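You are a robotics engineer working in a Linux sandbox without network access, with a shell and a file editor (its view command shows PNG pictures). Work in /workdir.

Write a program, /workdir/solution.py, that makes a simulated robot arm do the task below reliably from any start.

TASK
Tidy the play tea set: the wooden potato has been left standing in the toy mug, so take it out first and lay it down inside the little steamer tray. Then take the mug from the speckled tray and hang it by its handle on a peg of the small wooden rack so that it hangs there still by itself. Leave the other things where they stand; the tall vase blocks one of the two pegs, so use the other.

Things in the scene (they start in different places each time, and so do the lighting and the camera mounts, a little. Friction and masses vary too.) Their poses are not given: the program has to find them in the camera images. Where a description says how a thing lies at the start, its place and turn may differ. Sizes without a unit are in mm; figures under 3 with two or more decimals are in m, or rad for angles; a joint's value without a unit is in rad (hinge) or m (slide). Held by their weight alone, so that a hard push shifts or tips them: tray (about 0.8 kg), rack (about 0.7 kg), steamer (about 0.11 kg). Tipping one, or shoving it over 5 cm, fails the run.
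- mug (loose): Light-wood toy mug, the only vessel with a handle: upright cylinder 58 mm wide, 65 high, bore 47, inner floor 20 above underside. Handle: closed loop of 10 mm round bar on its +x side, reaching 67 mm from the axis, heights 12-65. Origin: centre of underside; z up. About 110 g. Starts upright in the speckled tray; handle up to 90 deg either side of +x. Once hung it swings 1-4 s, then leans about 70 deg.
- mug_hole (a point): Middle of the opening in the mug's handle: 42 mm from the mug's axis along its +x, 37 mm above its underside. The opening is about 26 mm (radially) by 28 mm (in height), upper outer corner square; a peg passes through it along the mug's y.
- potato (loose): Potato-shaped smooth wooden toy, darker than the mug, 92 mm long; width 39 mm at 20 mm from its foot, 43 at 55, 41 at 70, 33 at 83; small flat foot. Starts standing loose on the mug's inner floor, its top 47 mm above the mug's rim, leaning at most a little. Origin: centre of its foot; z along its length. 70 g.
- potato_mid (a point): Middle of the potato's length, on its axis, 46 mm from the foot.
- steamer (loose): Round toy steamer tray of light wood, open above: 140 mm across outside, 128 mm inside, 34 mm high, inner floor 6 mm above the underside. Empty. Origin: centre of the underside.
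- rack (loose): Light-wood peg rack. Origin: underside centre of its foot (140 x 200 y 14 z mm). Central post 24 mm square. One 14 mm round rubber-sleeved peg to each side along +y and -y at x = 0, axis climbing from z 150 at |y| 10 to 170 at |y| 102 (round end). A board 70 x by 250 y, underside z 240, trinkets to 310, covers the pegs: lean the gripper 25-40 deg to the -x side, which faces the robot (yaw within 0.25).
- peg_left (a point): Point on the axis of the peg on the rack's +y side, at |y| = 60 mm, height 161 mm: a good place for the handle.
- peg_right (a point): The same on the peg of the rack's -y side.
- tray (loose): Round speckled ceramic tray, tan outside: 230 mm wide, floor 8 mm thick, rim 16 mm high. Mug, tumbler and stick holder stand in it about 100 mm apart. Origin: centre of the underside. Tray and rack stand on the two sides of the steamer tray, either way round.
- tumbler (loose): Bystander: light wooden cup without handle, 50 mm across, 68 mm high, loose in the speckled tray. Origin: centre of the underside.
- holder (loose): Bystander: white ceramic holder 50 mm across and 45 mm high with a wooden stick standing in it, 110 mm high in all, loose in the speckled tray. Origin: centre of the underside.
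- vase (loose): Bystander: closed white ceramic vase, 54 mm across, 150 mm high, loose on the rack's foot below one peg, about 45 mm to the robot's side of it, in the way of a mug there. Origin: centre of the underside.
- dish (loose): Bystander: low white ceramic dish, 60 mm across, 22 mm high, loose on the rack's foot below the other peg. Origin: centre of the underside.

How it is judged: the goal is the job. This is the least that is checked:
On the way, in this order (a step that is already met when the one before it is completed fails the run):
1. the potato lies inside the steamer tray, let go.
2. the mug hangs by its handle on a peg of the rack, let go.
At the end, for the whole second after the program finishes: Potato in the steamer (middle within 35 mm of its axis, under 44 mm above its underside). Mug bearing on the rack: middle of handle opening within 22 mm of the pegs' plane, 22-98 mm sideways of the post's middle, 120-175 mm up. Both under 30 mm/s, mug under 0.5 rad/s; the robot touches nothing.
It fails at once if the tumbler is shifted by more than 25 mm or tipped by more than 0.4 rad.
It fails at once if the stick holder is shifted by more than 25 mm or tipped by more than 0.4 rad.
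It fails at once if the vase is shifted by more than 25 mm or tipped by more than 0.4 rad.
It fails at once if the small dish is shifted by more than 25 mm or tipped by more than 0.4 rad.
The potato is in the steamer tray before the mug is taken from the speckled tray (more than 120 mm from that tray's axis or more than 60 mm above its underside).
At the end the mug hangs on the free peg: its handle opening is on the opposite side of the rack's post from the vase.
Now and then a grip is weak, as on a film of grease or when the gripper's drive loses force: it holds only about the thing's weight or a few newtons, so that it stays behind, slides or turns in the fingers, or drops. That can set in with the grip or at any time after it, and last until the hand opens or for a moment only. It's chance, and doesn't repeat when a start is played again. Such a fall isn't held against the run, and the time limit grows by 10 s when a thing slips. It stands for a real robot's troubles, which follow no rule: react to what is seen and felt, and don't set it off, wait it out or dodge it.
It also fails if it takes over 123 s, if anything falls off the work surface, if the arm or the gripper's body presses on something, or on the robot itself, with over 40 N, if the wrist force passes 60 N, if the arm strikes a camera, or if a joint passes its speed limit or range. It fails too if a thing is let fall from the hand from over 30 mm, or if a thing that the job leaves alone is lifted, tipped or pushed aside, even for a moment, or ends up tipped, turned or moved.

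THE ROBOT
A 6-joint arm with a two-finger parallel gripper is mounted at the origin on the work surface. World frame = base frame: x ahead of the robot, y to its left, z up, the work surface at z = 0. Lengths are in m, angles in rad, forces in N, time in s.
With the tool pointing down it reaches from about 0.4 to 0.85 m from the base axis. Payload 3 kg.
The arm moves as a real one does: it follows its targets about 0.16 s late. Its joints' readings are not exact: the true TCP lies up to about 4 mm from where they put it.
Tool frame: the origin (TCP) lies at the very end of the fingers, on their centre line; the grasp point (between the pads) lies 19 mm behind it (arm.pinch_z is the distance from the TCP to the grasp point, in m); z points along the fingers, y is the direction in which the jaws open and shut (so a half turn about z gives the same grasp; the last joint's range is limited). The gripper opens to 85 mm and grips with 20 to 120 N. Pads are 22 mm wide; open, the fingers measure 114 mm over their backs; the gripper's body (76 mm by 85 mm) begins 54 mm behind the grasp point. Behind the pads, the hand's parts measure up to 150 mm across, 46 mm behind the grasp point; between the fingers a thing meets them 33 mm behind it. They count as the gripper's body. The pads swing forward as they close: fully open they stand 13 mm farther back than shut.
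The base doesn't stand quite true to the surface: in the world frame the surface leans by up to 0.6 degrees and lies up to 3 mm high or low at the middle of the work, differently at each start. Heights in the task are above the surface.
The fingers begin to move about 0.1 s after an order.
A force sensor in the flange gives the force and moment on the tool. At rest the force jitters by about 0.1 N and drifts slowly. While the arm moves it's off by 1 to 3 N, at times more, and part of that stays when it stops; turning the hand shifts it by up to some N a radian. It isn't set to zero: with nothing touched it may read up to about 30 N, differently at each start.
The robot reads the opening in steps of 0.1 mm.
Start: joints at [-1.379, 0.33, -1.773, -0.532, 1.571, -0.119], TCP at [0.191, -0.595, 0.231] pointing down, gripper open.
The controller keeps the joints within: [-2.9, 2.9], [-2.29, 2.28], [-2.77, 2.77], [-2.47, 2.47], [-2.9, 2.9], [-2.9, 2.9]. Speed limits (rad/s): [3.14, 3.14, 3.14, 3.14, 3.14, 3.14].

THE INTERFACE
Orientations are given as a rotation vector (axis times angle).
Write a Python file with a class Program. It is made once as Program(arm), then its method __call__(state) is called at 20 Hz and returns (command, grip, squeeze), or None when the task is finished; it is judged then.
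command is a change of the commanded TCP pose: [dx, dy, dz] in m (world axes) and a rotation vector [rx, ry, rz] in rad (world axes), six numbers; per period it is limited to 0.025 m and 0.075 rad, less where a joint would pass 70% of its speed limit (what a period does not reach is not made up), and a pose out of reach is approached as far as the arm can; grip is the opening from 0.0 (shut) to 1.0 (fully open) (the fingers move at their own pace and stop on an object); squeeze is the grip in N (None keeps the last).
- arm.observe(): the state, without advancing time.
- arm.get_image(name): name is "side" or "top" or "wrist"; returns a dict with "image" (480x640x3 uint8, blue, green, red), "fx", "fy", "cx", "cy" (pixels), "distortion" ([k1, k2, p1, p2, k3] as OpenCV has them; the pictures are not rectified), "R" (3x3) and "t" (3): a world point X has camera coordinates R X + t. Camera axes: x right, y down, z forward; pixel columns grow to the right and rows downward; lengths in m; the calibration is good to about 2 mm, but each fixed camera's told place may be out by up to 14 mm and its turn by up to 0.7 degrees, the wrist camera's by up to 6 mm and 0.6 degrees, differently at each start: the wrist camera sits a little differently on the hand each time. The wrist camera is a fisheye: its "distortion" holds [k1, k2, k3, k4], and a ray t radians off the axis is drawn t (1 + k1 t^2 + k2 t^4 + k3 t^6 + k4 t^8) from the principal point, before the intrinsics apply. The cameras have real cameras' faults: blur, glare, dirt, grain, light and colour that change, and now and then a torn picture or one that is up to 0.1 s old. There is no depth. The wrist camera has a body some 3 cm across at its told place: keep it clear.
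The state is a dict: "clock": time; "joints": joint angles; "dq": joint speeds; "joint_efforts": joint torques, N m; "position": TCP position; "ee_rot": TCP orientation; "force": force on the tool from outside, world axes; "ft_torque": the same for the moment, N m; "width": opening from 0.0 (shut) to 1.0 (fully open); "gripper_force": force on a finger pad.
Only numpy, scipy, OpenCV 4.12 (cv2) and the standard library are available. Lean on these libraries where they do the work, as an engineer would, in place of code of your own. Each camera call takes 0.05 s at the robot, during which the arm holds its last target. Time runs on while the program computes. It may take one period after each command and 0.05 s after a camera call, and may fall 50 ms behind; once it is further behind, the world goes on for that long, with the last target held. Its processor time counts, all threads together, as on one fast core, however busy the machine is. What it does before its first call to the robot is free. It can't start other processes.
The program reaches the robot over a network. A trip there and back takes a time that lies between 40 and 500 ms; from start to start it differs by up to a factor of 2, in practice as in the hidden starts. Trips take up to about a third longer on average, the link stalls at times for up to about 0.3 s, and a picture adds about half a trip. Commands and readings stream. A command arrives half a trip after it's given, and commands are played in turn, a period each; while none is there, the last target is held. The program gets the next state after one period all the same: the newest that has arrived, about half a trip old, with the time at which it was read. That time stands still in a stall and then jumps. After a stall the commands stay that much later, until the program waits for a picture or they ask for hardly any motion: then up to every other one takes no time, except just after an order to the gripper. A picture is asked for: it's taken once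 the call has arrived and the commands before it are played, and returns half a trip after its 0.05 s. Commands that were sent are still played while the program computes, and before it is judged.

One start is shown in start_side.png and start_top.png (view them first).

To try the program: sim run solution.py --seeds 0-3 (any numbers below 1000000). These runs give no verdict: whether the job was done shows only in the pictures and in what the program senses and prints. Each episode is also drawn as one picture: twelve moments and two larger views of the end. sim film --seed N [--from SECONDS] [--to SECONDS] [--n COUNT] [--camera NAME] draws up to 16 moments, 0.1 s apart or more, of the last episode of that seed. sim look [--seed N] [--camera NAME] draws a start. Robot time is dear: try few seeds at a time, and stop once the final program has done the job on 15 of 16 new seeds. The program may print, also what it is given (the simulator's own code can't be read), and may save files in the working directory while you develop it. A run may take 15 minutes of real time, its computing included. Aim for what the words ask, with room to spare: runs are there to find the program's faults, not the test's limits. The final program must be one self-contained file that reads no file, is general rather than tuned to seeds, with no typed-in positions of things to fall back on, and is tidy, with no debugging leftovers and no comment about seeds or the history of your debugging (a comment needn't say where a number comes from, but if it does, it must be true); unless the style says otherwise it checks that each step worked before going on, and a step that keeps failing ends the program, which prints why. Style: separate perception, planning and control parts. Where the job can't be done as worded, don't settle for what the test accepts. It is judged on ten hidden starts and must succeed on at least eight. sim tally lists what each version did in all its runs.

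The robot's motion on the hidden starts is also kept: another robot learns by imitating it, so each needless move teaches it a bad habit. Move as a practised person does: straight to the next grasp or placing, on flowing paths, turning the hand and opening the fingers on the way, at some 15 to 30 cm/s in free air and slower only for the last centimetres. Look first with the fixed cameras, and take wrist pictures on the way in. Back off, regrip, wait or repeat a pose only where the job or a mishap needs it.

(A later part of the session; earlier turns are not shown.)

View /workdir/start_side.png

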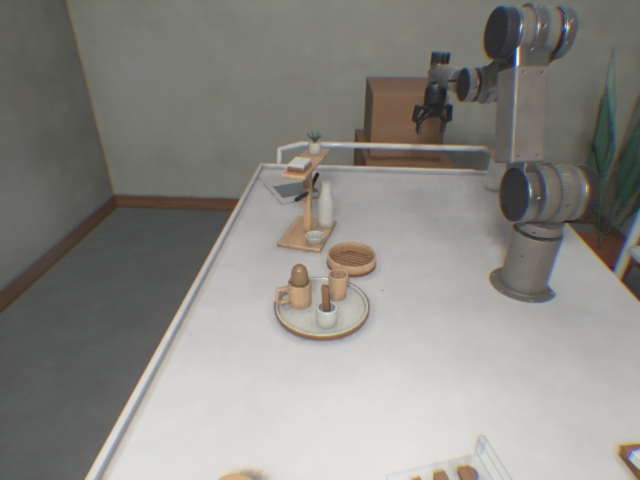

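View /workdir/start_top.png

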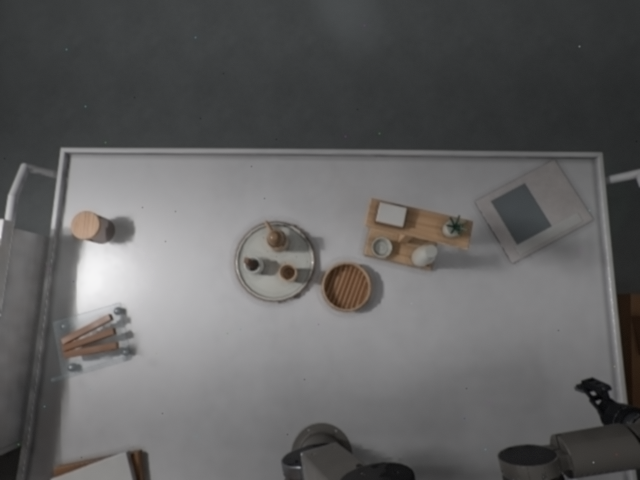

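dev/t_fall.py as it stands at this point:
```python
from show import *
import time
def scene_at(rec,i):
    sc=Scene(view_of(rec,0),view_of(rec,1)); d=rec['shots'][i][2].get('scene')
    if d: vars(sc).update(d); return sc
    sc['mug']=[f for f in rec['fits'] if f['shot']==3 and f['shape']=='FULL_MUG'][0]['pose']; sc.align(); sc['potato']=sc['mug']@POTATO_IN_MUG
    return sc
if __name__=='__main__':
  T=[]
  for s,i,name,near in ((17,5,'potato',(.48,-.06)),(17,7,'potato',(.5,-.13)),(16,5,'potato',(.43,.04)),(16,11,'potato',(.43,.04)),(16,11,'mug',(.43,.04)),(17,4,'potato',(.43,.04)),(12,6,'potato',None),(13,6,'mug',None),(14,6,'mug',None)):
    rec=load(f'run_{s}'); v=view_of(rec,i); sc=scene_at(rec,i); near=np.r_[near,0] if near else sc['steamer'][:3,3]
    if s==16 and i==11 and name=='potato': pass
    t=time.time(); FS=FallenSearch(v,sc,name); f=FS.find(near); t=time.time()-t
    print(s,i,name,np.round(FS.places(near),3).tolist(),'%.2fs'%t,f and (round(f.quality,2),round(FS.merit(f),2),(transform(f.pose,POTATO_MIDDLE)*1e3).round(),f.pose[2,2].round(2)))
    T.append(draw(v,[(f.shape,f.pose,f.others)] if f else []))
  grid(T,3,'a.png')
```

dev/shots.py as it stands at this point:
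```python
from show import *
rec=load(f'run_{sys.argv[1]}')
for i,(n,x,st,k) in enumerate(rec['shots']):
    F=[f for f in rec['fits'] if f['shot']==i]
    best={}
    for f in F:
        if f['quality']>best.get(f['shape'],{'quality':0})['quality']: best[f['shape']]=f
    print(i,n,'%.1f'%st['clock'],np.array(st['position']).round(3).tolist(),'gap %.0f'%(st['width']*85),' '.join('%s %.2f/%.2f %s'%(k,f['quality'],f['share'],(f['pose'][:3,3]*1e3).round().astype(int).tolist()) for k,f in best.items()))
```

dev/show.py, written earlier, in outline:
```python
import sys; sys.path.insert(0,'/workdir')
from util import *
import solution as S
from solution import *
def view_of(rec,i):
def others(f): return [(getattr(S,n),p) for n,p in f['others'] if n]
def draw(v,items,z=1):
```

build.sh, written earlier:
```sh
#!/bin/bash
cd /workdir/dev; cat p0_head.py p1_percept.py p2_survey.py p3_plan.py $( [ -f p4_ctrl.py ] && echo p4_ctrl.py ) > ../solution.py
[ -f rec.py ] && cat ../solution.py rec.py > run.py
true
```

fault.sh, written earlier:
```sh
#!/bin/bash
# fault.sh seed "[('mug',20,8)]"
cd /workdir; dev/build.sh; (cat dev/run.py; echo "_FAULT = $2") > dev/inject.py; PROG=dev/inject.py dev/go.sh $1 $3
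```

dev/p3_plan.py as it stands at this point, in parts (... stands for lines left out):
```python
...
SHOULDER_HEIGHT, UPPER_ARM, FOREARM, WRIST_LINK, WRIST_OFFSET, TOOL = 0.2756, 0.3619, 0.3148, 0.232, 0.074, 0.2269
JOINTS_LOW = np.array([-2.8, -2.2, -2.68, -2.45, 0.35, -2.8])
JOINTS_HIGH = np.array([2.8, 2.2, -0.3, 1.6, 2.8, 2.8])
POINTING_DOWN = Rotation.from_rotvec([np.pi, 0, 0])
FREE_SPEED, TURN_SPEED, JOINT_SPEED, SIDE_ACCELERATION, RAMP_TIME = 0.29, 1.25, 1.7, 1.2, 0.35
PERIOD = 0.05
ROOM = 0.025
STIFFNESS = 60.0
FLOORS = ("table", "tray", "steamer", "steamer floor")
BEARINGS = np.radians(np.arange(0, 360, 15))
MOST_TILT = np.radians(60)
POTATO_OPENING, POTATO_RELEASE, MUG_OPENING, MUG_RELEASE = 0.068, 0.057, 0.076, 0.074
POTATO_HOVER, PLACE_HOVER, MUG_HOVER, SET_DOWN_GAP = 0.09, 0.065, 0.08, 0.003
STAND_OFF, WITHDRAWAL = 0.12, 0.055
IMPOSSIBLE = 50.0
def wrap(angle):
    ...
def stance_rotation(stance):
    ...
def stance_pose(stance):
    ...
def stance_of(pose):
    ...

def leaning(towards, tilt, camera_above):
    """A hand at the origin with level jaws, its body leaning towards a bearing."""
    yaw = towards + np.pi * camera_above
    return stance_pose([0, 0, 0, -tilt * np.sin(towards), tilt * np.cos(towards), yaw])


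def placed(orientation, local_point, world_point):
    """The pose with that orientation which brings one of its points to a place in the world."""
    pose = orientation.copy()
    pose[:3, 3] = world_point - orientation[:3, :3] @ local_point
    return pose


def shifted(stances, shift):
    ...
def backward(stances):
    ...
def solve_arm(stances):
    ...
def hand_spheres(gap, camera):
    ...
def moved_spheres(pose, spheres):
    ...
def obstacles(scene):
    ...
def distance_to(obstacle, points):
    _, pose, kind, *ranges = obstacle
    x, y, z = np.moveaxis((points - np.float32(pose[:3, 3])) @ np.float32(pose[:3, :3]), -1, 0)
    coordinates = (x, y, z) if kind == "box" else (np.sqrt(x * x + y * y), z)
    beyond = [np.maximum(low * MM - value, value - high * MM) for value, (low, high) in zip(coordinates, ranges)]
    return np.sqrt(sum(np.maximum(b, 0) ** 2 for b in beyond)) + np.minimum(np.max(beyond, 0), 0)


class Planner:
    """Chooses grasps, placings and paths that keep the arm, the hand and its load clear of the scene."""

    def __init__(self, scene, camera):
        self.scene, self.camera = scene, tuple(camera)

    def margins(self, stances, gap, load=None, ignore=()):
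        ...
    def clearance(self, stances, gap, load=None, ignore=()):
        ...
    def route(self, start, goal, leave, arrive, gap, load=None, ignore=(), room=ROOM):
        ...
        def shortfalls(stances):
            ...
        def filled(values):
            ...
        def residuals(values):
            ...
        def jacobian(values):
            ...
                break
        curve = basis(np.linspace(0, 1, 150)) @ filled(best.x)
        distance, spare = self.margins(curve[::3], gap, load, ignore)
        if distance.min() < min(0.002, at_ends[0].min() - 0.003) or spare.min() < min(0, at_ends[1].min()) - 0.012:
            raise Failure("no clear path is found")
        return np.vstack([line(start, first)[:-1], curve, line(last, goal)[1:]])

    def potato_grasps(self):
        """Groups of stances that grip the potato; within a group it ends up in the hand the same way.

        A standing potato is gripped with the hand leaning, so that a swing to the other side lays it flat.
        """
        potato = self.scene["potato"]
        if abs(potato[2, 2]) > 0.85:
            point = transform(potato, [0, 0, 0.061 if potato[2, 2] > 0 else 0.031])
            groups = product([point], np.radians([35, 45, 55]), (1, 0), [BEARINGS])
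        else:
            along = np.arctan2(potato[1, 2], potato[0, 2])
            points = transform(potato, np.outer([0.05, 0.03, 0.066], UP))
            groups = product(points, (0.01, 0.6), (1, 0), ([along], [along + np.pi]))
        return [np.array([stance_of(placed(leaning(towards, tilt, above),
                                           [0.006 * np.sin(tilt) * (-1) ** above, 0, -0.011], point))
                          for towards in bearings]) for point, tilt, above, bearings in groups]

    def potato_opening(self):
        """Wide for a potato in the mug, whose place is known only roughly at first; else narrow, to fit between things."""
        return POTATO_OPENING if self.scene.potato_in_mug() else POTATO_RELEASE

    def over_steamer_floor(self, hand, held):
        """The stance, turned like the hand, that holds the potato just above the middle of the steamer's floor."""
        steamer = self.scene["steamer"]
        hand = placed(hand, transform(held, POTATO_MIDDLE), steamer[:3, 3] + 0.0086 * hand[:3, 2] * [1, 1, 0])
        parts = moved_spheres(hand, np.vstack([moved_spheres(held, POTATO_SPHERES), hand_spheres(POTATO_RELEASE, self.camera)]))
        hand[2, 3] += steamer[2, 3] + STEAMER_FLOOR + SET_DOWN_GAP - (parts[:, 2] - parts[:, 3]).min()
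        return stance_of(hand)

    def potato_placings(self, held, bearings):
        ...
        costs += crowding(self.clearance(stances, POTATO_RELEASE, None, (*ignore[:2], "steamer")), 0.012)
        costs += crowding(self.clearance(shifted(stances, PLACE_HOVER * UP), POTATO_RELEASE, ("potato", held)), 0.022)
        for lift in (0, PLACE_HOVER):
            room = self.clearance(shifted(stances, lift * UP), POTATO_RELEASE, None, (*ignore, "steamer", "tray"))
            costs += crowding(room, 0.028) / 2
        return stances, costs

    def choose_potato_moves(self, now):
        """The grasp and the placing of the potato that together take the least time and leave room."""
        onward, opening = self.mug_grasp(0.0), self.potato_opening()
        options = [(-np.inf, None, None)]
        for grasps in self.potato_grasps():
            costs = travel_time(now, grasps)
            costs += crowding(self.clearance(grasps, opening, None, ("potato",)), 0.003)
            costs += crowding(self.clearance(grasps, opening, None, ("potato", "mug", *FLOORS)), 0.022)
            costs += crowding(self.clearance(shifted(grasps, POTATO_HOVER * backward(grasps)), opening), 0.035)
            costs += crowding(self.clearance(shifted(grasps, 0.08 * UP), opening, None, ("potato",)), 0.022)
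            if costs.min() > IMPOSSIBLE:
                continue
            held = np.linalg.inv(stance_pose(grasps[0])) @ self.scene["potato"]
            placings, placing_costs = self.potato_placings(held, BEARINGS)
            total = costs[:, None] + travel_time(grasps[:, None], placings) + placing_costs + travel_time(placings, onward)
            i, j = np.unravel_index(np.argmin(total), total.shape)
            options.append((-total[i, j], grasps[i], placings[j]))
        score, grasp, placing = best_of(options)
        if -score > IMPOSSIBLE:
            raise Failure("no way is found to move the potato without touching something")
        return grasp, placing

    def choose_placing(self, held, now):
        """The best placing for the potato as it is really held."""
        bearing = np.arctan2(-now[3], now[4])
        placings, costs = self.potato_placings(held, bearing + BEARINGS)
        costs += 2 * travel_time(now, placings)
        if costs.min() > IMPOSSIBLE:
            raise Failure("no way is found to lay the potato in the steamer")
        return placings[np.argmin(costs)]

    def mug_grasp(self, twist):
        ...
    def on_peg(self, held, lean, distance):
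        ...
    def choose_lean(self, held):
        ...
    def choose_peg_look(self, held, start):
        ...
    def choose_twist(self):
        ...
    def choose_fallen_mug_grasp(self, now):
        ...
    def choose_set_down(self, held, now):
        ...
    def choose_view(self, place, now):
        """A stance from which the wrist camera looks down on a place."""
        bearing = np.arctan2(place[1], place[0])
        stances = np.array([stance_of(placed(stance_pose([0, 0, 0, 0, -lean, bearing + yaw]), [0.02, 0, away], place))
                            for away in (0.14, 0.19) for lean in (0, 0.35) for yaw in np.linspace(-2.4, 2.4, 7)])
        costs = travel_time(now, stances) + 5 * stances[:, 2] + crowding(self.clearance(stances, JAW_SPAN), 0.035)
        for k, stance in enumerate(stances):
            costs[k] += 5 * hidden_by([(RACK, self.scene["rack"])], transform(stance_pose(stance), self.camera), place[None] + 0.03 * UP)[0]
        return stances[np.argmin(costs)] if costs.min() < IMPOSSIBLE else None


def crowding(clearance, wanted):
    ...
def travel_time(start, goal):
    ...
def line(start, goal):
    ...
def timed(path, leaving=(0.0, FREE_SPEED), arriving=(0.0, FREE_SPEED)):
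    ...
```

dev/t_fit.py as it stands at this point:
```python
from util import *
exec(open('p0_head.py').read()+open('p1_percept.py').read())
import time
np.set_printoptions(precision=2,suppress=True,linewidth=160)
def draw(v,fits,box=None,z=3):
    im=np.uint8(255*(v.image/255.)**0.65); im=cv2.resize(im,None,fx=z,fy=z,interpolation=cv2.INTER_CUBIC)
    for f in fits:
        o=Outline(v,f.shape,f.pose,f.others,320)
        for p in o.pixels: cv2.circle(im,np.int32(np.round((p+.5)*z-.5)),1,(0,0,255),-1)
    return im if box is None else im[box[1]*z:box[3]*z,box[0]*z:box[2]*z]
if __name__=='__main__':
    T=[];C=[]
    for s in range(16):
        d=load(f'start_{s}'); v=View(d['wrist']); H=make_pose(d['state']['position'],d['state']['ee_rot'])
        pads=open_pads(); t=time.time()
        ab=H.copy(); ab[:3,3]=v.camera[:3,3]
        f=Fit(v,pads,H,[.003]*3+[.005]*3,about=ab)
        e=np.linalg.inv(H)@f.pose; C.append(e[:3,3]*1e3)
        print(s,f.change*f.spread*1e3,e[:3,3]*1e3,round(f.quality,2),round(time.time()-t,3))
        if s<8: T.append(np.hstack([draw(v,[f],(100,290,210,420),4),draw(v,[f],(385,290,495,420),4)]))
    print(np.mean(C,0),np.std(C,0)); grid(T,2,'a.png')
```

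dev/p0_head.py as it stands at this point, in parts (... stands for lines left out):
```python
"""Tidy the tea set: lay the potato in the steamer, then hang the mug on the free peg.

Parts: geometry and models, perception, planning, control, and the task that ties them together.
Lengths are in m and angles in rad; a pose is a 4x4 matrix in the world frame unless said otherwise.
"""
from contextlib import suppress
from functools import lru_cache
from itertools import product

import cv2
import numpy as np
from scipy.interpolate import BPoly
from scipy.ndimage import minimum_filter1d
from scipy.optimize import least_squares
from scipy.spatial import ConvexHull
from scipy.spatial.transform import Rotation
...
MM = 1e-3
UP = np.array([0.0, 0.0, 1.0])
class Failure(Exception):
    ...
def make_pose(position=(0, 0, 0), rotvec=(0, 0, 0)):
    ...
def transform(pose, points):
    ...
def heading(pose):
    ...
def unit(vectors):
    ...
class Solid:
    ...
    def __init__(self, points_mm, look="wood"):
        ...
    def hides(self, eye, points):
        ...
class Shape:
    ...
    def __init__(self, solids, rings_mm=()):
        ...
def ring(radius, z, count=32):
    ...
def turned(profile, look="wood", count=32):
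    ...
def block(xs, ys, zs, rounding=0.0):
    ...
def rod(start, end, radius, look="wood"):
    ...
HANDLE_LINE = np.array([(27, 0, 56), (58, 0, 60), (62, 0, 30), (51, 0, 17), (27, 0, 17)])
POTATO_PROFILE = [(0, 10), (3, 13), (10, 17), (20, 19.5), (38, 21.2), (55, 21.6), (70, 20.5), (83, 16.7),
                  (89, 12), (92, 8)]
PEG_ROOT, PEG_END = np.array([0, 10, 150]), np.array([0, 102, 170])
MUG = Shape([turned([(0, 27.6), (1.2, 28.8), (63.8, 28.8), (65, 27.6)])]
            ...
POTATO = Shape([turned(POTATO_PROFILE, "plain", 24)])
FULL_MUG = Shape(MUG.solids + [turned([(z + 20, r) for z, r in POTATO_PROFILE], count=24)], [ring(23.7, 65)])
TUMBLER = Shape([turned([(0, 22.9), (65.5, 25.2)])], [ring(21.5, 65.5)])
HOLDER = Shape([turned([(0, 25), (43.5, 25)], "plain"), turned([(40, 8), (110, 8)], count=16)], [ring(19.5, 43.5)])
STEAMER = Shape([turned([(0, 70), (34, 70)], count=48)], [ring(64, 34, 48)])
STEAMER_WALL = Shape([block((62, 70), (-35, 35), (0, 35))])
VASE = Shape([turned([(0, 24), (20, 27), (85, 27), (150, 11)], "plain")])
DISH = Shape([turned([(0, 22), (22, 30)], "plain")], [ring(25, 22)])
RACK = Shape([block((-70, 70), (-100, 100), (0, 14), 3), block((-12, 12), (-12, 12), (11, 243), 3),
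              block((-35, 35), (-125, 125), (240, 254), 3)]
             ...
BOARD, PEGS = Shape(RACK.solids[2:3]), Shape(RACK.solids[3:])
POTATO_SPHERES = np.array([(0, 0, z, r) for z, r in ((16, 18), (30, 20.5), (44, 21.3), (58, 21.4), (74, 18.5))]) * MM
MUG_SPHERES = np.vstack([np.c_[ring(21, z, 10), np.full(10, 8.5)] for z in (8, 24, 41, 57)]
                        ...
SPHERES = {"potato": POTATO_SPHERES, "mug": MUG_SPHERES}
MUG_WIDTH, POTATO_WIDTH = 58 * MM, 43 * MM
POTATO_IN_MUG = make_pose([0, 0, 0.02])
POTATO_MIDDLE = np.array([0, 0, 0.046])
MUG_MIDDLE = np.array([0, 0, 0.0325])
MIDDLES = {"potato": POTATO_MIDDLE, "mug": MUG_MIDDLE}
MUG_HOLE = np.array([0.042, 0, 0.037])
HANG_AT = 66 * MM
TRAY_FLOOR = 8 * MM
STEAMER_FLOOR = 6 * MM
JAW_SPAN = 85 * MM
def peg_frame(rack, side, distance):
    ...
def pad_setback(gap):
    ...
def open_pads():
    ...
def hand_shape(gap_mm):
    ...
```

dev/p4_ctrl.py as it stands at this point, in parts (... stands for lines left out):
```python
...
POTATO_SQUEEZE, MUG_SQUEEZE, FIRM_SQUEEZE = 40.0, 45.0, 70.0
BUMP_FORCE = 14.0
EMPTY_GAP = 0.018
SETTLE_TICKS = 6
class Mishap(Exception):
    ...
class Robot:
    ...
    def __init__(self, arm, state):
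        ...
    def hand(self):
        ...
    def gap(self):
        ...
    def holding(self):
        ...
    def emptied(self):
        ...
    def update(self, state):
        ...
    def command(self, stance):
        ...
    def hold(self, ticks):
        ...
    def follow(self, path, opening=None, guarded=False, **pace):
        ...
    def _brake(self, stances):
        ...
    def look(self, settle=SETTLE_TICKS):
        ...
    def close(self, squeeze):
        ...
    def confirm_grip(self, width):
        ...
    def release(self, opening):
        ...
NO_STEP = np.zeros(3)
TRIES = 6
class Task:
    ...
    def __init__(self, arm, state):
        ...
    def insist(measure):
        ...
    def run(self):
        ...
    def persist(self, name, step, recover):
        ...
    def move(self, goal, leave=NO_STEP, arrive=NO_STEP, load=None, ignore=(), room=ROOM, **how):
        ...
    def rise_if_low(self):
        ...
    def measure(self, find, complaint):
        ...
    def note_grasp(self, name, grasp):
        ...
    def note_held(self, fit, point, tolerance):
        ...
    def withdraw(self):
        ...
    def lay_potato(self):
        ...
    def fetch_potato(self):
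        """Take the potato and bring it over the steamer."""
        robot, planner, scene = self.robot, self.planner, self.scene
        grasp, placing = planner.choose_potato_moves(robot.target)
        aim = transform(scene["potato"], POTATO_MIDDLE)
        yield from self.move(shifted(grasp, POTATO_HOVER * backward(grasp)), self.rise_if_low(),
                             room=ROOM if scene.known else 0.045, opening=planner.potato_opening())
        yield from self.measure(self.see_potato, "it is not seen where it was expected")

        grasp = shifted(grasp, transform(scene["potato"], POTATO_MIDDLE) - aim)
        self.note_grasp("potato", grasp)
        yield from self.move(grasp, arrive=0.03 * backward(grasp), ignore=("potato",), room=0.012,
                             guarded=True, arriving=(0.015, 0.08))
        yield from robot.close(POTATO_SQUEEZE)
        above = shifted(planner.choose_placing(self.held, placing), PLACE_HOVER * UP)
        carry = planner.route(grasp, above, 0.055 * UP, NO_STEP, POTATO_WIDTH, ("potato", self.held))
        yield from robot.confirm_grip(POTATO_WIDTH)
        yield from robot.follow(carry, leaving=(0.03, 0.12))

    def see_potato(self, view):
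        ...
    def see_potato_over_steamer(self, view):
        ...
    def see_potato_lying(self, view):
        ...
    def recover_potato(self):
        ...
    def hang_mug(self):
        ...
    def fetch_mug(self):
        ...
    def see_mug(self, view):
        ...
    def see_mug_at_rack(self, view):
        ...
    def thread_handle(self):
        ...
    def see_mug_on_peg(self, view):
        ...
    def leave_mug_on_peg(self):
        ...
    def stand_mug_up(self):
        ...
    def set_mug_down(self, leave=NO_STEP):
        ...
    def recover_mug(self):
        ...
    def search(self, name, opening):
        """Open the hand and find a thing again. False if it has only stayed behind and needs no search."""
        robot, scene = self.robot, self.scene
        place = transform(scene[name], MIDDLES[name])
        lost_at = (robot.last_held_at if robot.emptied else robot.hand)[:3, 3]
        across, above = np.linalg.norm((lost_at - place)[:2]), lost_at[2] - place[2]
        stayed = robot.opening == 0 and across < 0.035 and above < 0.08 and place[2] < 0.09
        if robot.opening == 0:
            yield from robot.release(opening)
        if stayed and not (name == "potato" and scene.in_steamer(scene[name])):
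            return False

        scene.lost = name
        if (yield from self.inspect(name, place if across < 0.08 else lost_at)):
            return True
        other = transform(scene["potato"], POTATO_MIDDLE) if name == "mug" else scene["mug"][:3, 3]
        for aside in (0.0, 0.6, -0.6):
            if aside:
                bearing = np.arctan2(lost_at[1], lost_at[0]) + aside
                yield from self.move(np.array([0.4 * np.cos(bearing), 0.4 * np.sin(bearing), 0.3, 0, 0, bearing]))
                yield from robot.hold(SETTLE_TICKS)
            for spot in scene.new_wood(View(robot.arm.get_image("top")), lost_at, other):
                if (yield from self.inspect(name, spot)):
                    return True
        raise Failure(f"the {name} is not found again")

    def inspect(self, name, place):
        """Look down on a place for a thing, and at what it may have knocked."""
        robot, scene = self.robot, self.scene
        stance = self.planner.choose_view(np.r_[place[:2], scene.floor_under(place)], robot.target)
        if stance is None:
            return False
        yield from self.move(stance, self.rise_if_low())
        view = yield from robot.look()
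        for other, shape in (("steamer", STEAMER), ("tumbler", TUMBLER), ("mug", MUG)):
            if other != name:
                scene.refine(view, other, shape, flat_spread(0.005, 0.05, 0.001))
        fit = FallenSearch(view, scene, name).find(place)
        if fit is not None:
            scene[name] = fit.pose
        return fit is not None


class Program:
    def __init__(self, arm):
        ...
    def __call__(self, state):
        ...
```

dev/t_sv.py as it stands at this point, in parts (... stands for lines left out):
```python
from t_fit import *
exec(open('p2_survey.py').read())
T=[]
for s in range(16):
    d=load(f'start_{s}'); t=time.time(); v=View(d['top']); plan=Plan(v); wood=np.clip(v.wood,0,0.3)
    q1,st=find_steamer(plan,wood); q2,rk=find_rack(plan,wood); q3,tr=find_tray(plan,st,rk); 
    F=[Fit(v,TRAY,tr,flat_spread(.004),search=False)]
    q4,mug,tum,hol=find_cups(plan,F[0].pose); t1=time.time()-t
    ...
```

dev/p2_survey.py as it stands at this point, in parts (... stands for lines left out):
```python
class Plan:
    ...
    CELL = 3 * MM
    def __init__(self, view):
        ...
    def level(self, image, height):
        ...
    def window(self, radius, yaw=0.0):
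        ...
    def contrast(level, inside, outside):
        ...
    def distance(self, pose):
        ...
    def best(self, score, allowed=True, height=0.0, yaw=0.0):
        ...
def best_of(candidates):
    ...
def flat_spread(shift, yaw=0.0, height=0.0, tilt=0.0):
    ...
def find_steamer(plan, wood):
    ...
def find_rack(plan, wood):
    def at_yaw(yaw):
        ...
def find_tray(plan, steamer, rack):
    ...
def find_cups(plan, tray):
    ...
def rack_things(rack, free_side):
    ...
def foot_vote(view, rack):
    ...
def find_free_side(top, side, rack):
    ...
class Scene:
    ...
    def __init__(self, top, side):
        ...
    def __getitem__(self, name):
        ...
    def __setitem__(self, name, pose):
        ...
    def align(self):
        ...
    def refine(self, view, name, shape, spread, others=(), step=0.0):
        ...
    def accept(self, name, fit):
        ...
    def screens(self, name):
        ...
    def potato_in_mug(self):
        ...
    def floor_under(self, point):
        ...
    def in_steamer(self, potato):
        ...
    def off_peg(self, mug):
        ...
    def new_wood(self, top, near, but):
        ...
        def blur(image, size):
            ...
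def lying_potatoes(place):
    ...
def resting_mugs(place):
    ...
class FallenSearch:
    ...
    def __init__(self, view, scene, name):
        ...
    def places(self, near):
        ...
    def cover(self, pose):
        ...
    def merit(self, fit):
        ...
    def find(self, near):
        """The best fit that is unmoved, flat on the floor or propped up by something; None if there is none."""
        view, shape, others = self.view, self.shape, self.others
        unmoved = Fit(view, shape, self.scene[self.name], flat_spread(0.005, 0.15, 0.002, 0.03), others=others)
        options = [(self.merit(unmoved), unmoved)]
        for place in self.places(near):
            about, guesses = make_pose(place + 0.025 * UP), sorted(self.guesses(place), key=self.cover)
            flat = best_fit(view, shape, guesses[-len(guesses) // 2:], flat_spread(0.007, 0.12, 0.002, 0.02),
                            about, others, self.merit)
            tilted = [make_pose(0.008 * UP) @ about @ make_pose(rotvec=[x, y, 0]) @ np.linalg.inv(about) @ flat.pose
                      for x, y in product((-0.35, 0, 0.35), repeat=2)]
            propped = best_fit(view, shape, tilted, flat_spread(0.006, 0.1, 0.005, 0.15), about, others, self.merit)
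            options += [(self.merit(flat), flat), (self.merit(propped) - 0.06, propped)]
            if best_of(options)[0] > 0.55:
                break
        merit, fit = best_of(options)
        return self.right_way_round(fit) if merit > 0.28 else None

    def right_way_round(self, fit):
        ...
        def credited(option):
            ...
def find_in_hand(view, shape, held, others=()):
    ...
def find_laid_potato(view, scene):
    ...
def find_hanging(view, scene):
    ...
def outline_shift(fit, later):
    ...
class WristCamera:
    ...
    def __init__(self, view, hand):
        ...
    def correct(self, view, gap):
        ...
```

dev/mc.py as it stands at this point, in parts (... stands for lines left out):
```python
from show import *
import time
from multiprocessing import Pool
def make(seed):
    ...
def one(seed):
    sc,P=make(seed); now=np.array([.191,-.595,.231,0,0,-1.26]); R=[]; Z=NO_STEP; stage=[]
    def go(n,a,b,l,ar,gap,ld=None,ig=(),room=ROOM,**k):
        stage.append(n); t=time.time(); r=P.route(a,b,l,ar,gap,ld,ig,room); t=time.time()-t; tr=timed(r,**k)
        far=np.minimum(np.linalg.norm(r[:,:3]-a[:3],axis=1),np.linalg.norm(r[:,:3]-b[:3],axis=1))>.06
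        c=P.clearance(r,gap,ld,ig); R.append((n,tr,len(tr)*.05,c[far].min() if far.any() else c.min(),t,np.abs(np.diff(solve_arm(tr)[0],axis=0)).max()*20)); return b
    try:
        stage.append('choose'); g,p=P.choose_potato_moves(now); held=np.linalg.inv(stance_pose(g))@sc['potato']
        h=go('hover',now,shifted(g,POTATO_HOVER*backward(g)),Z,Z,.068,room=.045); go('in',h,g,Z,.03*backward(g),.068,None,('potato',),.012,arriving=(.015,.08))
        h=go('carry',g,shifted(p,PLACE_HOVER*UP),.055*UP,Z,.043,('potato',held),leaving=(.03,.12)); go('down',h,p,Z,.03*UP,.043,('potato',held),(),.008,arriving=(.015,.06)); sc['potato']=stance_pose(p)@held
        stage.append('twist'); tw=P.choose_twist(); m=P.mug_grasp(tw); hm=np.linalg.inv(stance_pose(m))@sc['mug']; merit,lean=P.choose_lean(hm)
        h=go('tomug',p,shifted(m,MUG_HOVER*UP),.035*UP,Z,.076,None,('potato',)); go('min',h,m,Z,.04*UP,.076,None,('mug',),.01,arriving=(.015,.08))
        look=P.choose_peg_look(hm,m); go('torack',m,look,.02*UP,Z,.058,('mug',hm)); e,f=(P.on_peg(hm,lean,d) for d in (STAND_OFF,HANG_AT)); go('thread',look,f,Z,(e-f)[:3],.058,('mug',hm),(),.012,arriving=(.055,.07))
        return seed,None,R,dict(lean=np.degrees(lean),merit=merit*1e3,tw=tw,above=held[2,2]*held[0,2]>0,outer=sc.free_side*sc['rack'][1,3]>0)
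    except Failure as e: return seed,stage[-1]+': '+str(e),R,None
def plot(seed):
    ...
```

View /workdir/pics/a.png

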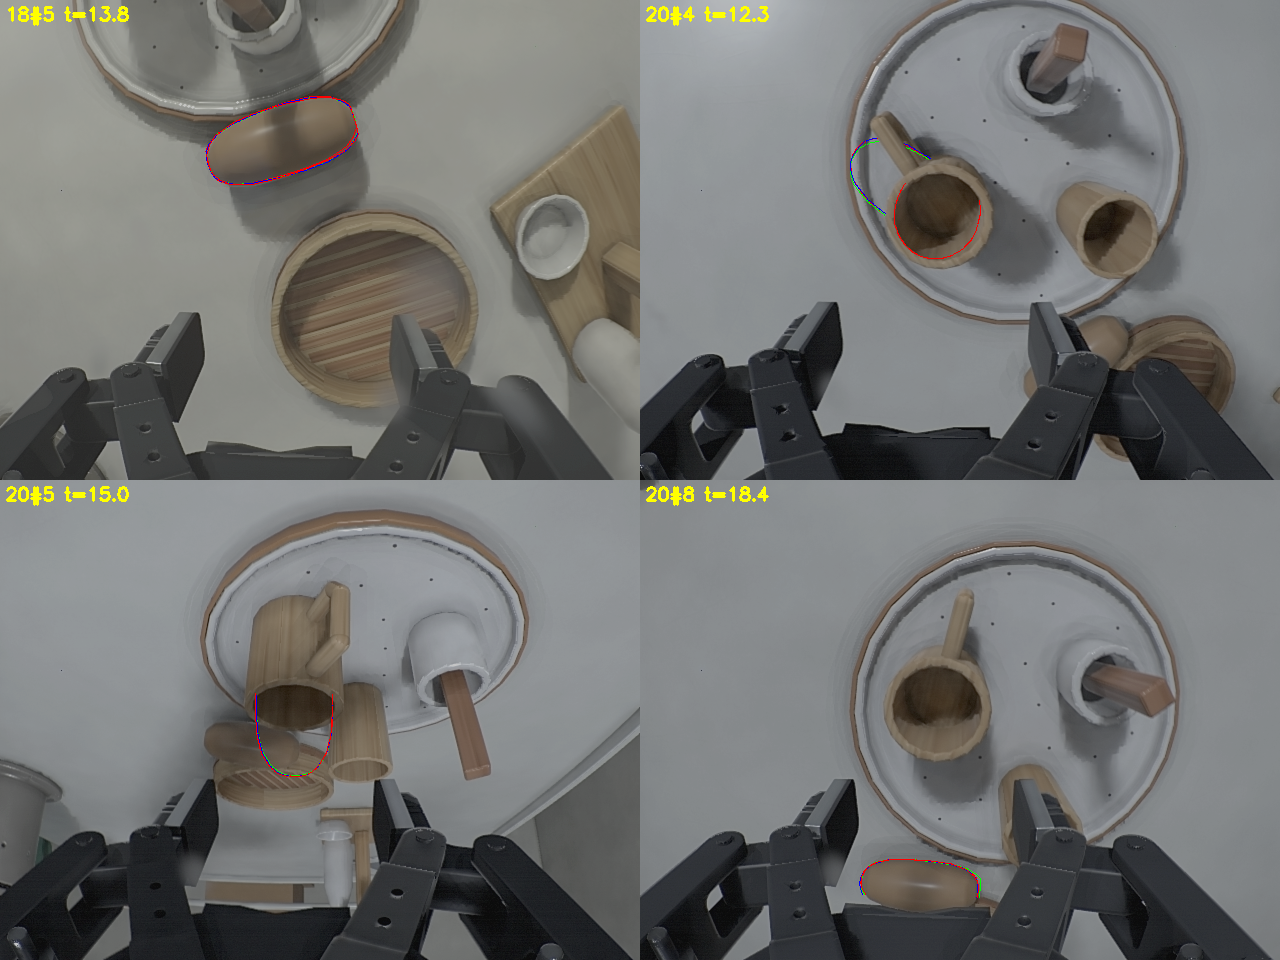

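```bash
cd /workdir/dev && export OMP_NUM_THREADS=1 OPENBLAS_NUM_THREADS=1 && python3 - <<'P'
def sub(path, old, new):
    s=open(path).read(); assert s.count(old)==1,(path,old,s.count(old)); open(path,'w').write(s.replace(old,new))
s=open('p3_plan.py').read()
a=s.index('    def potato_grasps'); b=s.index('    def over_steamer_floor')
s=s[:a]+'''    def standing_potato_grasps(self):
        """The hand leans, so that a swing to the other side lays the potato flat."""
        potato = self.scene["potato"]
        point = transform(potato, [0, 0, 0.061 if potato[2, 2] > 0 else 0.031])
        stances = [[stance_of(placed(leaning(towards, tilt, above), pad_point(tilt, above, 0.011), point))
                    for towards in BEARINGS] for tilt, above in product(np.radians([35, 45, 55]), (1, 0))]
        return [Grasps(np.array(stances), np.zeros(len(stances)), POTATO_WIDTH, POTATO_OPENING)]

    def lying_potato_grasps(self):
        """Best is a deep grip across the middle; one that lies against something is taken shallowly, aslant or by an end."""
        potato, batches = self.scene["potato"], []
        along = np.arctan2(potato[1, 2], potato[0, 2])
        for height, play in ((0.05, 0.014), (0.05, 0.007), (0.03, 0.008), (0.066, 0.007), (0.017, 0.008), (0.076, 0.007)):
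            point, width = transform(potato, height * UP), 2 * MM * np.interp(height / MM, *np.transpose(POTATO_PROFILE))
            stances, costs = [], []
            for depth, tilt, roll, above, end in product((0.011, 0.006), (0.01, 0.5, 0.95), (0, 0.35, -0.35), (1, 0), (0, np.pi)):
                hand = make_pose(rotvec=roll * potato[:3, 2]) @ leaning(along + end, tilt, above)
                stances.append([stance_of(placed(hand, pad_point(tilt, above, depth), point))])
                costs.append(40 * abs(height - 0.05) + 150 * (0.025 - depth - play) + abs(roll))
            batches.append(Grasps(np.array(stances), np.array(costs), width, width + play))
        return batches

'''+s[b:]
a=s.index('    def choose_potato_moves'); b=s.index('    def choose_placing')
s=s[:a]+'''    def choose_potato_moves(self, now):
        """The grasp, its batch and the placing of the potato that together take the least time and leave room."""
        potato, groups = self.scene["potato"], []
        for batch in self.standing_potato_grasps() if abs(potato[2, 2]) > 0.85 else self.lying_potato_grasps():
            grasps, gap = batch.stances.reshape(-1, 6), batch.opening
            back = backward(grasps)
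            close = [self.clearance(shifted(grasps, shift), gap, None, ("potato",)) for shift in (0 * back, 0.02 * back)]
            costs = travel_time(now, grasps) + crowding(np.minimum(*close), 0.003)
            costs += crowding(self.clearance(grasps, gap, None, ("potato", "mug", *FLOORS)), 0.022)
            costs += crowding(self.clearance(shifted(grasps, POTATO_HOVER * back), gap), 0.035)
            costs += crowding(self.clearance(shifted(grasps, 0.08 * UP), gap, None, ("potato",)), 0.022)
            costs = costs.reshape(len(batch.costs), -1) + batch.costs[:, None]
            groups += [(cost, stances, batch) for cost, stances in zip(costs, batch.stances)]

        onward, options = self.mug_grasp(0.0), []
        for costs, grasps, batch in sorted(groups, key=lambda group: group[0].min())[:12]:
            placings, placing_costs = self.potato_placings(np.linalg.inv(stance_pose(grasps[0])) @ potato, BEARINGS)
            total = costs[:, None] + travel_time(grasps[:, None], placings) + placing_costs + travel_time(placings, onward)
            i, j = np.unravel_index(np.argmin(total), total.shape)
            options.append((-total[i, j], grasps[i], batch, placings[j]))
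        score, *moves = best_of(options)
        if -score > IMPOSSIBLE:
            raise Failure("no way is found to move the potato without touching something")
        return moves

'''+s[b:]
s=s.replace('''def placed(orientation''','''def pad_point(tilt, camera_above, depth):
    """Where on the pads a leaning hand takes the potato: that far behind the TCP, and towards their lower edge."""
    return [0.006 * np.sin(tilt) * (-1 if camera_above else 1), 0, -depth]


def placed(orientation''')
s=s.replace('''class Planner:''','''class Grasps(NamedTuple):
    """Stances that grip something of one width. Those of a row hold it the same way, and share a cost in seconds."""

    stances: np.ndarray
    costs: np.ndarray
    width: float
    opening: float


class Planner:''')
s=s.replace('for away in (0.14, 0.19)','for away in (0.16, 0.21)')
open('p3_plan.py','w').write(s)
sub('p0_head.py','from itertools import product\n','from itertools import product\nfrom typing import NamedTuple\n')
c='p4_ctrl.py'
sub(c,'''        grasp, placing = planner.choose_potato_moves(robot.target)
        aim = transform(scene["potato"], POTATO_MIDDLE)
''','''        grasp, batch, placing = planner.choose_potato_moves(robot.target)
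        on_axis = transform(np.linalg.inv(scene["potato"]), grasp[:3]) * UP
        aim = transform(scene["potato"], on_axis)
''')
sub(c,'opening=planner.potato_opening()','opening=batch.opening')
sub(c,'transform(scene["potato"], POTATO_MIDDLE) - aim','transform(scene["potato"], on_axis) - aim')
sub(c,'''NO_STEP, POTATO_WIDTH, ("potato", self.held))
        yield from robot.confirm_grip(POTATO_WIDTH)''','''NO_STEP, batch.width, ("potato", self.held))
        yield from robot.confirm_grip(batch.width)''')
sub(c,'''across < 0.035 and above < 0.08 and place[2] < 0.09''','''across < 0.035 and above < 0.09 and place[2] < 0.09''')
sub(c,'''        scene.lost = name
        if (yield from self.inspect(name, place if across < 0.08 else lost_at)):''','''        scene.lost = name
        if (yield from self.inspect(name, likely)):''')
sub(c,'''        if robot.opening == 0:
            yield from robot.release(opening)''','''        likely = lost_at + 0.4 * (robot.target[:3] - lost_at) if robot.emptied else place
        if robot.opening == 0:
            yield from robot.release(opening)''')
sub(c,'''        raise Failure(f"the {name} is not found again")''','''        if name == "potato" and scene.potato_in_mug():
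            scene.lost = None
            return False
        raise Failure(f"the {name} is not found again")''')
sub(c,'False if it has only stayed behind and needs no search.','False if it is taken to be still where it was.')
sub(c,'("tumbler", TUMBLER), ("mug", MUG))','("tumbler", TUMBLER), ("holder", HOLDER), ("mug", MUG))')
sub('p2_survey.py','''        options = [(self.merit(unmoved), unmoved)]
''','''        like_empty_mug = self.name == "potato" and self.scene.potato_in_mug()
        options = [(0.0 if like_empty_mug else self.merit(unmoved), unmoved)]
''')
sub('mc.py','P.choose_potato_moves(','(lambda n:P.choose_potato_moves(n)[::2])(')
P
./build.sh; cat > t_lying.py <<'P'
from t_fall import *
def tryit(sc,cam,now):
    P=Planner(sc,cam); t=time.time()
    try: g,b,p=P.choose_potato_moves(now)
    except Failure as e: return None
    h=np.linalg.inv(stance_pose(g))@sc['potato']
    return 'z %.0f open %.0f tilt %.2f clear %.1f t %.1f'%(transform(np.linalg.inv(h),[0,0,-.008])[2]*1e3,b.opening*1e3,np.hypot(*g[3:5]),P.clearance(g,b.opening,None,('potato',))[0]*1e3,time.time()-t)
for s,i in ((17,5),(18,5),(20,8)):
    rec=load(f'run_{s}'); v=view_of(rec,i); sc=scene_at(rec,i)
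    for o,sh in (('steamer',STEAMER),('tumbler',TUMBLER),('holder',HOLDER)): sc.refine(v,o,sh,flat_spread(.005,.05,.001))
    if s==20: sc['potato']=sc['mug']@POTATO_IN_MUG
    f=FallenSearch(v,sc,'potato').find(v.hand[:3,3]); sc['potato']=f.pose
    print(s,transform(f.pose,POTATO_MIDDLE)*1e3,tryit(sc,rec['cam'].told[:3,3],stance_of(v.hand)))
# potatoes resting against things
rng=np.random.default_rng(0); res={}
for k in range(60):
    s=[13,14,15,16,18,19,20,21][k%8]; rec=load(f'run_{s}'); sc=scene_at(rec,3); view_of(rec,3)
    name,R=[('steamer',70),('tray',118),('tumbler',24),('holder',25),('mug',29)][k%5]
    for _ in range(200):
        a=rng.uniform(0,6.3); d=np.array([np.cos(a),np.sin(a),0]); t_=np.cross(UP,d); p=sc[name][:3,3]+d*(R+21.6)*1e-3+t_*rng.normal(0,.012); p[2]=sc.floor_under(p)
        pose=make_pose(p+.0216*UP,(a+np.pi/2*rng.choice([1,-1]))*UP)@make_pose(rotvec=[0,np.pi/2,0])@make_pose(-POTATO_MIDDLE)
        sp=moved_spheres(pose,POTATO_SPHERES)
        if min((distance_to(o,sp[:,:3])-sp[:,3]).min() for o in obstacles(sc) if o[0]!='potato')>-.004: break
    sc['potato']=pose; r=tryit(sc,rec['cam'].told[:3,3],np.r_[p[:2],.16,0,0,0]); res.setdefault(name,[]).append(r)
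for n,r in res.items(): print(n,sum(x is not None for x in r),len(r),[x for x in r if x][:5])
P
python3 t_lying.py
```

```text
17 [ 506.77 -103.45   23.5 ] z 17 open 46 tilt 0.35 clear 1.3 t 0.5
18 [457.88  -2.43  16.28] z 78 open 44 tilt 0.60 clear 1.2 t 0.5
20 [434.06 162.18  16.7 ] z 17 open 46 tilt 0.01 clear 7.3 t 0.5
steamer 4 12 ['z 19 open 46 tilt 0.60 clear 3.0 t 0.5', 'z 76 open 44 tilt 0.01 clear 2.5 t 0.5', 'z 18 open 46 tilt 0.99 clear 1.5 t 0.5', 'z 74 open 44 tilt 0.60 clear 0.5 t 0.5']
tray 12 12 ['z 50 open 57 tilt 0.35 clear 3.6 t 0.5', 'z 50 open 57 tilt 0.35 clear 3.9 t 0.5', 'z 50 open 57 tilt 0.35 clear 3.9 t 0.5', 'z 50 open 57 tilt 0.35 clear 3.9 t 0.5', 'z 50 open 57 tilt 0.35 clear 3.9 t 0.5']
tumbler 6 12 ['z 21 open 46 tilt 0.50 clear 8.4 t 0.5', 'z 76 open 44 tilt 0.35 clear 3.8 t 0.5', 'z 76 open 44 tilt 0.35 clear 2.7 t 0.5', 'z 17 open 46 tilt 0.35 clear 0.5 t 0.5', 'z 19 open 46 tilt 0.60 clear 3.4 t 0.5']
holder 4 12 ['z 30 open 49 tilt 0.35 clear 0.3 t 0.5', 'z 19 open 46 tilt 0.60 clear 0.4 t 0.5', 'z 19 open 46 tilt 0.60 clear 6.6 t 0.5', 'z 17 open 46 tilt 0.35 clear 1.4 t 0.5']
mug 7 12 ['z 72 open 44 tilt 0.50 clear 7.8 t 0.5', 'z 66 open 49 tilt 0.35 clear 2.3 t 0.5', 'z 76 open 44 tilt 0.35 clear 1.8 t 0.5', 'z 50 open 57 tilt 0.35 clear 0.6 t 0.5', 'z 21 open 46 tilt 0.60 clear 2.5 t 0.5']
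```

```bash
cd /workdir/dev && export OMP_NUM_THREADS=1 OPENBLAS_NUM_THREADS=1; ./fault.sh 18 "[('potato',29,4),('mug',9,4),('mug',62,5)]"; python3 shots.py 18;  ./fault.sh 20 "[('potato',17,4),('mug',30,4)]"; python3 shots.py 20
```

```text
seed 18: ran (50.54 s, 4.68 s of it while the program computed)
  peaks (forces smoothed over 0.04 s; joint_speed as a share of its limit): {'wrist_N': 11.39, 'joint_speed': 0.55}
  printed:
    [9.8] INJECT ('potato', 29, 4) [ 0.444 -0.005  0.168  0.207  0.199  0.727]
    [10.8] Trouble with the potato: it slipped out of the fingers.
    [29.9] INJECT ('mug', 9, 4) [ 0.502  0.152  0.098 -0.006 -0.017  0.572]
    [31.2] Trouble with the mug: it slipped out of the fingers.
    [41.4] INJECT ('mug', 62, 5) [ 0.544 -0.174  0.135 -0.135 -0.636 -0.201]
    [42.0] Trouble with the mug: it slipped out of the fingers.
    [47.6] Done: the potato lies in the steamer and the mug hangs on the free peg.
seed 18 drawn, picture: /workdir/pics/film_45_18.png
1 run
0 top 0.4 [0.191, -0.595, 0.231] gap 85 FULL_MUG 0.58/0.70 [502, 162, 8] STEAMER 0.52/1.00 [418, -103, 0] RACK 0.68/0.40 [563, -237, 0] TUMBLER 0.35/1.00 [599, 121, 8]
1 side 1.0 [0.191, -0.595, 0.231] gap 85 RACK 0.77/0.81 [561, -229, -6] VASE 0.52/1.00 [507, -278, 8]
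2 wrist 2.0 [0.191, -0.595, 0.231] gap 85 None 0.88/1.00 [190, -591, 234]
3 wrist 6.5 [0.563, 0.176, 0.141] gap 68 FULL_MUG 0.82/0.58 [501, 156, 7] POTATO 0.81/0.53 [501, 156, 27]
4 wrist 11.6 [0.413, -0.116, 0.083] gap 0 
5 wrist 13.8 [0.425, -0.091, 0.164] gap 68 STEAMER 0.81/1.00 [409, -123, -2] HOLDER 0.71/0.31 [511, 60, 6] POTATO 0.75/1.00 [486, -15, 10]
6 wrist 18.5 [0.418, 0.012, 0.099] gap 44 POTATO 0.85/1.00 [487, -15, 9]
7 wrist 22.7 [0.39, -0.143, 0.084] gap 37 POTATO 0.65/0.94 [448, -86, 101] STEAMER 0.59/0.68 [408, -124, -3]
8 wrist 25.0 [0.385, -0.147, 0.015] gap 57 POTATO 0.68/1.00 [441, -92, 25]
9 wrist 27.9 [0.499, 0.154, 0.121] gap 76 MUG 0.91/0.80 [506, 157, 7] HOLDER 0.19/0.36 [507, 58, 7] TUMBLER 0.80/1.00 [598, 114, 7]
10 wrist 33.6 [0.494, 0.052, 0.167] gap 76 STEAMER 0.69/0.51 [410, -125, -3] TUMBLER 0.77/1.00 [597, 118, 6] HOLDER 0.55/0.85 [511, 59, 6] MUG 0.76/0.81 [520, 157, 7]
11 wrist 36.0 [0.517, 0.155, 0.122] gap 76 MUG 0.91/0.82 [521, 157, 8] HOLDER 0.48/0.29 [512, 56, 6] TUMBLER 0.81/1.00 [598, 113, 6]
12 wrist 40.3 [0.539, -0.082, 0.151] gap 57 MUG 0.65/0.73 [560, -85, 123] RACK 0.86/0.42 [564, -252, 0]
13 wrist 42.7 [0.543, -0.18, 0.133] gap 3 
14 wrist 44.5 [0.511, -0.174, 0.177] gap 74 MUG 0.56/0.61 [596, -195, 99]
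15 wrist 45.4 [0.51, -0.174, 0.177] gap 74 MUG 0.77/0.61 [594, -198, 100]
16 wrist 46.3 [0.51, -0.174, 0.177] gap 74 MUG 0.82/0.61 [594, -198, 99]
17 wrist 47.3 [0.51, -0.174, 0.177] gap 74 MUG 0.81/0.61 [595, -197, 100]
18 wrist 48.2 [0.51, -0.173, 0.177] gap 74 MUG 0.81/0.61 [595, -197, 100]
19 wrist 49.1 [0.51, -0.174, 0.177] gap 74 
seed 20: ran (66.03 s, 5.23 s of it while the program computed)
  peaks (forces smoothed over 0.04 s; joint_speed as a share of its limit): {'wrist_N': 22.6, 'joint_speed': 0.53}
  printed:
    [9.0] INJECT ('potato', 17, 4) [ 0.488  0.281  0.168 -0.475 -0.668 -0.355]
    [10.1] Trouble with the potato: it slipped out of the fingers.
    [27.6] INJECT ('mug', 30, 4) [ 0.491  0.023  0.151  0.002 -0.353  0.262]
    [28.4] Trouble with the mug: it slipped out of the fingers.
    [36.3] Trouble with the mug: it slipped out of the fingers.
    [63.2] Done: the potato lies in the steamer and the mug hangs on the free peg.
seed 20 drawn, picture: /workdir/pics/film_46_20.png
1 run
0 top 0.4 [0.191, -0.595, 0.231] gap 85 FULL_MUG 0.66/0.67 [476, 302, 8] STEAMER 0.57/1.00 [439, 65, 0] RACK 0.69/0.41 [564, -202, 0] TUMBLER 0.39/1.00 [522, 225, 8]
1 side 0.9 [0.191, -0.595, 0.231] gap 85 RACK 0.85/0.72 [579, -198, 1] VASE 0.51/1.00 [543, -261, 15]
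2 wrist 1.7 [0.191, -0.595, 0.231] gap 85 None 0.89/1.00 [191, -595, 232]
3 wrist 6.5 [0.423, 0.333, 0.14] gap 68 FULL_MUG 0.74/0.57 [484, 315, 3] POTATO 0.69/0.58 [483, 315, 23]
4 wrist 12.0 [0.458, 0.202, 0.163] gap 68 STEAMER 0.65/0.74 [443, 67, -4] TUMBLER 0.83/1.00 [528, 228, 3] HOLDER 0.70/0.31 [584, 307, 3] MUG 0.88/0.81 [482, 316, 3] POTATO 0.70/1.00 [403, 170, 15]
5 wrist 15.1 [0.39, 0.199, 0.087] gap 46 POTATO 0.87/1.00 [404, 171, 17]
6 wrist 19.6 [0.438, 0.048, 0.088] gap 36 POTATO 0.76/0.87 [434, 31, 90] STEAMER 0.63/0.58 [442, 67, -5]
7 wrist 21.9 [0.436, 0.043, 0.023] gap 57 POTATO 0.43/1.00 [432, 26, 27]
8 wrist 24.4 [0.481, 0.313, 0.118] gap 76 MUG 0.83/0.79 [483, 314, 3] HOLDER 0.37/0.87 [586, 305, 3] TUMBLER 0.93/0.30 [530, 224, 3]
9 wrist 29.0 [0.48, -0.062, 0.148] gap 0 
10 wrist 31.4 [0.464, -0.04, 0.204] gap 76 STEAMER 0.80/0.90 [439, 69, -4] TUMBLER 0.70/0.27 [525, 232, 3] MUG 0.86/0.60 [525, -25, 24]
11 wrist 41.9 [0.381, -0.109, 0.087] gap 57 MUG 0.71/0.31 [386, -118, 128]
12 wrist 47.1 [0.379, -0.162, 0.11] gap 76 MUG 0.81/0.55 [382, -161, 62]
13 wrist 51.0 [0.5, -0.022, 0.164] gap 57 MUG 0.71/0.48 [489, -24, 194] RACK 0.85/0.35 [567, -195, -2]
14 wrist 53.3 [0.526, -0.129, 0.137] gap 57 MUG 0.76/0.35 [511, -128, 166] RACK 0.90/0.38 [565, -195, 0]
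15 wrist 55.1 [0.494, -0.129, 0.182] gap 74 MUG 0.54/0.48 [521, -128, 109]
16 wrist 55.9 [0.494, -0.129, 0.182] gap 74 MUG 0.35/0.51 [527, -137, 103]
17 wrist 56.5 [0.494, -0.129, 0.182] gap 74 MUG 0.38/0.47 [530, -141, 109]
18 wrist 57.5 [0.494, -0.129, 0.182] gap 74 MUG 0.54/0.43 [564, -149, 91]
19 wrist 58.4 [0.494, -0.129, 0.182] gap 74 MUG 0.50/0.47 [546, -143, 93]
20 wrist 59.1 [0.494, -0.129, 0.182] gap 74 MUG 0.34/0.49 [530, -137, 96]
21 wrist 60.1 [0.494, -0.129, 0.182] gap 74 MUG 0.67/0.53 [537, -141, 97]
22 wrist 61.0 [0.494, -0.129, 0.182] gap 74 MUG 0.60/0.48 [549, -145, 92]
23 wrist 61.8 [0.494, -0.129, 0.182] gap 74 MUG 0.58/0.52 [541, -146, 95]
24 wrist 62.9 [0.494, -0.129, 0.182] gap 74 MUG 0.61/0.49 [544, -146, 94]
25 wrist 63.8 [0.494, -0.129, 0.182] gap 74 MUG 0.68/0.49 [544, -146, 94]
26 wrist 64.6 [0.494, -0.129, 0.182] gap 74
```

```bash
cd /workdir/dev && export OMP_NUM_THREADS=1 OPENBLAS_NUM_THREADS=1; python3 - <<'P'
from show import *
L=load('run_20')['log']; F0=[l for l in L if l[0]['clock']>33][0][0]['force']
for st,t,g,q in L[::2]:
    if 34.3<st['clock']<40: print('%.1f z %.1f/%.1f gap %.1f f %.0f F'%(st['clock'],st['position'][2]*1e3,t[2]*1e3,st['width']*85,st['gripper_force']),np.round(np.array(st['force'])-F0),g.round(2) if hasattr(g,'round') else round(g,2))
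P
cd ..; sim film --seed 20 --from 34.4 --to 37.4 --n 12 --camera wrist
```

```text
34.4 z 23.3/17.7 gap 85.1 f 0 F [ 2.  2. -3.] 0.0
34.5 z 20.6/17.7 gap 85.1 f 0 F [ 3.  2. -3.] 0.0
34.6 z 19.2/17.7 gap 85.1 f 0 F [ 3.  2. -3.] 0.0
34.7 z 18.6/17.7 gap 85.1 f 0 F [ 3.  3. -3.] 0.0
34.8 z 18.4/17.7 gap 72.8 f 0 F [ 3.  2. -3.] 0.0
34.9 z 18.4/17.7 gap 58.7 f 1 F [ 3.  2. -1.] 0.0
35.1 z 18.8/21.5 gap 57.5 f 26 F [ 3.  3. -2.] 0.0
35.2 z 18.7/35.5 gap 58.6 f 3 F [ 3.  2. -3.] 0.0
35.3 z 18.8/59.8 gap 58.6 f 3 F [ 3.  2. -3.] 0.0
35.3 z 18.8/76.6 gap 58.6 f 3 F [ 3.  2. -3.] 0.0
35.5 z 18.8/85.9 gap 58.6 f 3 F [ 3.  2. -3.] 0.0
35.6 z 18.8/90.0 gap 58.6 f 3 F [ 3.  2. -3.] 0.0
35.7 z 22.3/91.6 gap 58.6 f 3 F [ 4.  2. -4.] 0.0
35.8 z 31.6/92.0 gap 57.6 f 3 F [ 3.  3. -3.] 0.0
35.9 z 38.7/91.9 gap 53.7 f 3 F [ 2.  2. -2.] 0.0
36.0 z 68.6/91.4 gap 31.0 f 0 F [ 3.  3. -3.] 0.0
36.1 z 81.1/90.8 gap 15.0 f 0 F [ 3.  3. -3.] 0.0
36.2 z 87.5/90.4 gap 0.9 f 0 F [ 3.  3. -2.] 0.0
36.3 z 91.0/90.4 gap 0.0 f 0 F [ 3.  3. -1.] 0.0
36.4 z 92.3/90.4 gap 0.0 f 0 F [ 2.  2. -1.] 0.89
36.5 z 92.5/90.4 gap 0.0 f 0 F [ 3.  2. -0.] 0.89
36.6 z 92.2/90.4 gap 0.0 f 0 F [3. 3. 1.] 1.0
36.7 z 88.8/90.6 gap 0.0 f 0 F [ 1.  1. -0.] 1.0
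36.8 z 88.4/91.1 gap 0.0 f 0 F [3. 2. 2.] 1.0
36.9 z 88.6/91.7 gap 0.5 f 0 F [3. 2. 2.] 1.0
37.0 z 89.2/92.2 gap 14.5 f 0 F [3. 2. 2.] 1.0
37.1 z 89.7/92.5 gap 24.5 f 0 F [3. 2. 2.] 1.0
37.2 z 90.1/92.3 gap 41.8 f 0 F [ 1.  3. -1.] 1.0
37.3 z 93.2/90.8 gap 51.7 f 0 F [2. 1. 2.] 1.0
37.4 z 96.0/86.2 gap 71.9 f 0 F [3. 2. 1.] 1.0
37.5 z 96.1/76.6 gap 83.8 f 0 F [3. 2. 1.] 1.0
37.6 z 94.7/60.8 gap 85.1 f 0 F [3. 2. 0.] 1.0
37.7 z 93.5/44.5 gap 85.1 f 0 F [ 3.  3. -0.] 1.0
37.8 z 93.2/35.2 gap 85.1 f 0 F [ 3.  3. -2.] 1.0
37.9 z 91.7/28.0 gap 85.1 f 0 F [ 3.  3. -2.] 1.0
38.0 z 86.9/22.1 gap 85.1 f 0 F [ 4.  3. -2.] 1.0
38.1 z 76.6/18.6 gap 85.1 f 0 F [ 4.  4. -2.] 1.0
38.2 z 63.1/17.7 gap 85.1 f 0 F [ 3.  4. -3.] 1.0
38.3 z 48.3/17.7 gap 85.1 f 0 F [ 3.  2. -3.] 1.0
38.4 z 42.1/17.7 gap 85.1 f 0 F [ 3.  3. -3.] 0.0
38.5 z 33.1/17.7 gap 85.1 f 0 F [ 3.  2. -3.] 0.0
38.6 z 24.5/17.7 gap 85.1 f 0 F [ 3.  2. -3.] 0.0
38.7 z 20.7/17.7 gap 85.1 f 0 F [ 2.  3. -3.] 0.0
38.8 z 19.1/17.7 gap 85.1 f 0 F [ 3.  3. -3.] 0.0
38.9 z 18.6/17.7 gap 71.8 f 0 F [ 3.  2. -3.] 0.0
39.0 z 18.5/17.7 gap 58.9 f 8 F [2. 5. 1.] 0.0
39.2 z 19.0/21.5 gap 57.4 f 47 F [ 2.  2. -2.] 0.0
39.3 z 18.9/35.5 gap 57.4 f 47 F [ 2.  2. -1.] 0.0
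39.4 z 18.9/59.8 gap 57.4 f 48 F [4. 2. 4.] 0.0
39.5 z 18.8/76.6 gap 57.4 f 48 F [5. 2. 8.] 0.0
39.6 z 18.8/85.9 gap 57.4 f 48 F [5. 2. 8.] 0.0
39.7 z 21.7/90.0 gap 57.4 f 48 F [ 4.  3. -4.] 0.0
39.8 z 33.1/91.6 gap 57.4 f 48 F [ 3.  3. -5.] 0.0
39.9 z 47.5/92.0 gap 57.4 f 48 F [ 4.  3. -5.] 0.0
picture: /workdir/pics/part_1_20.png
```

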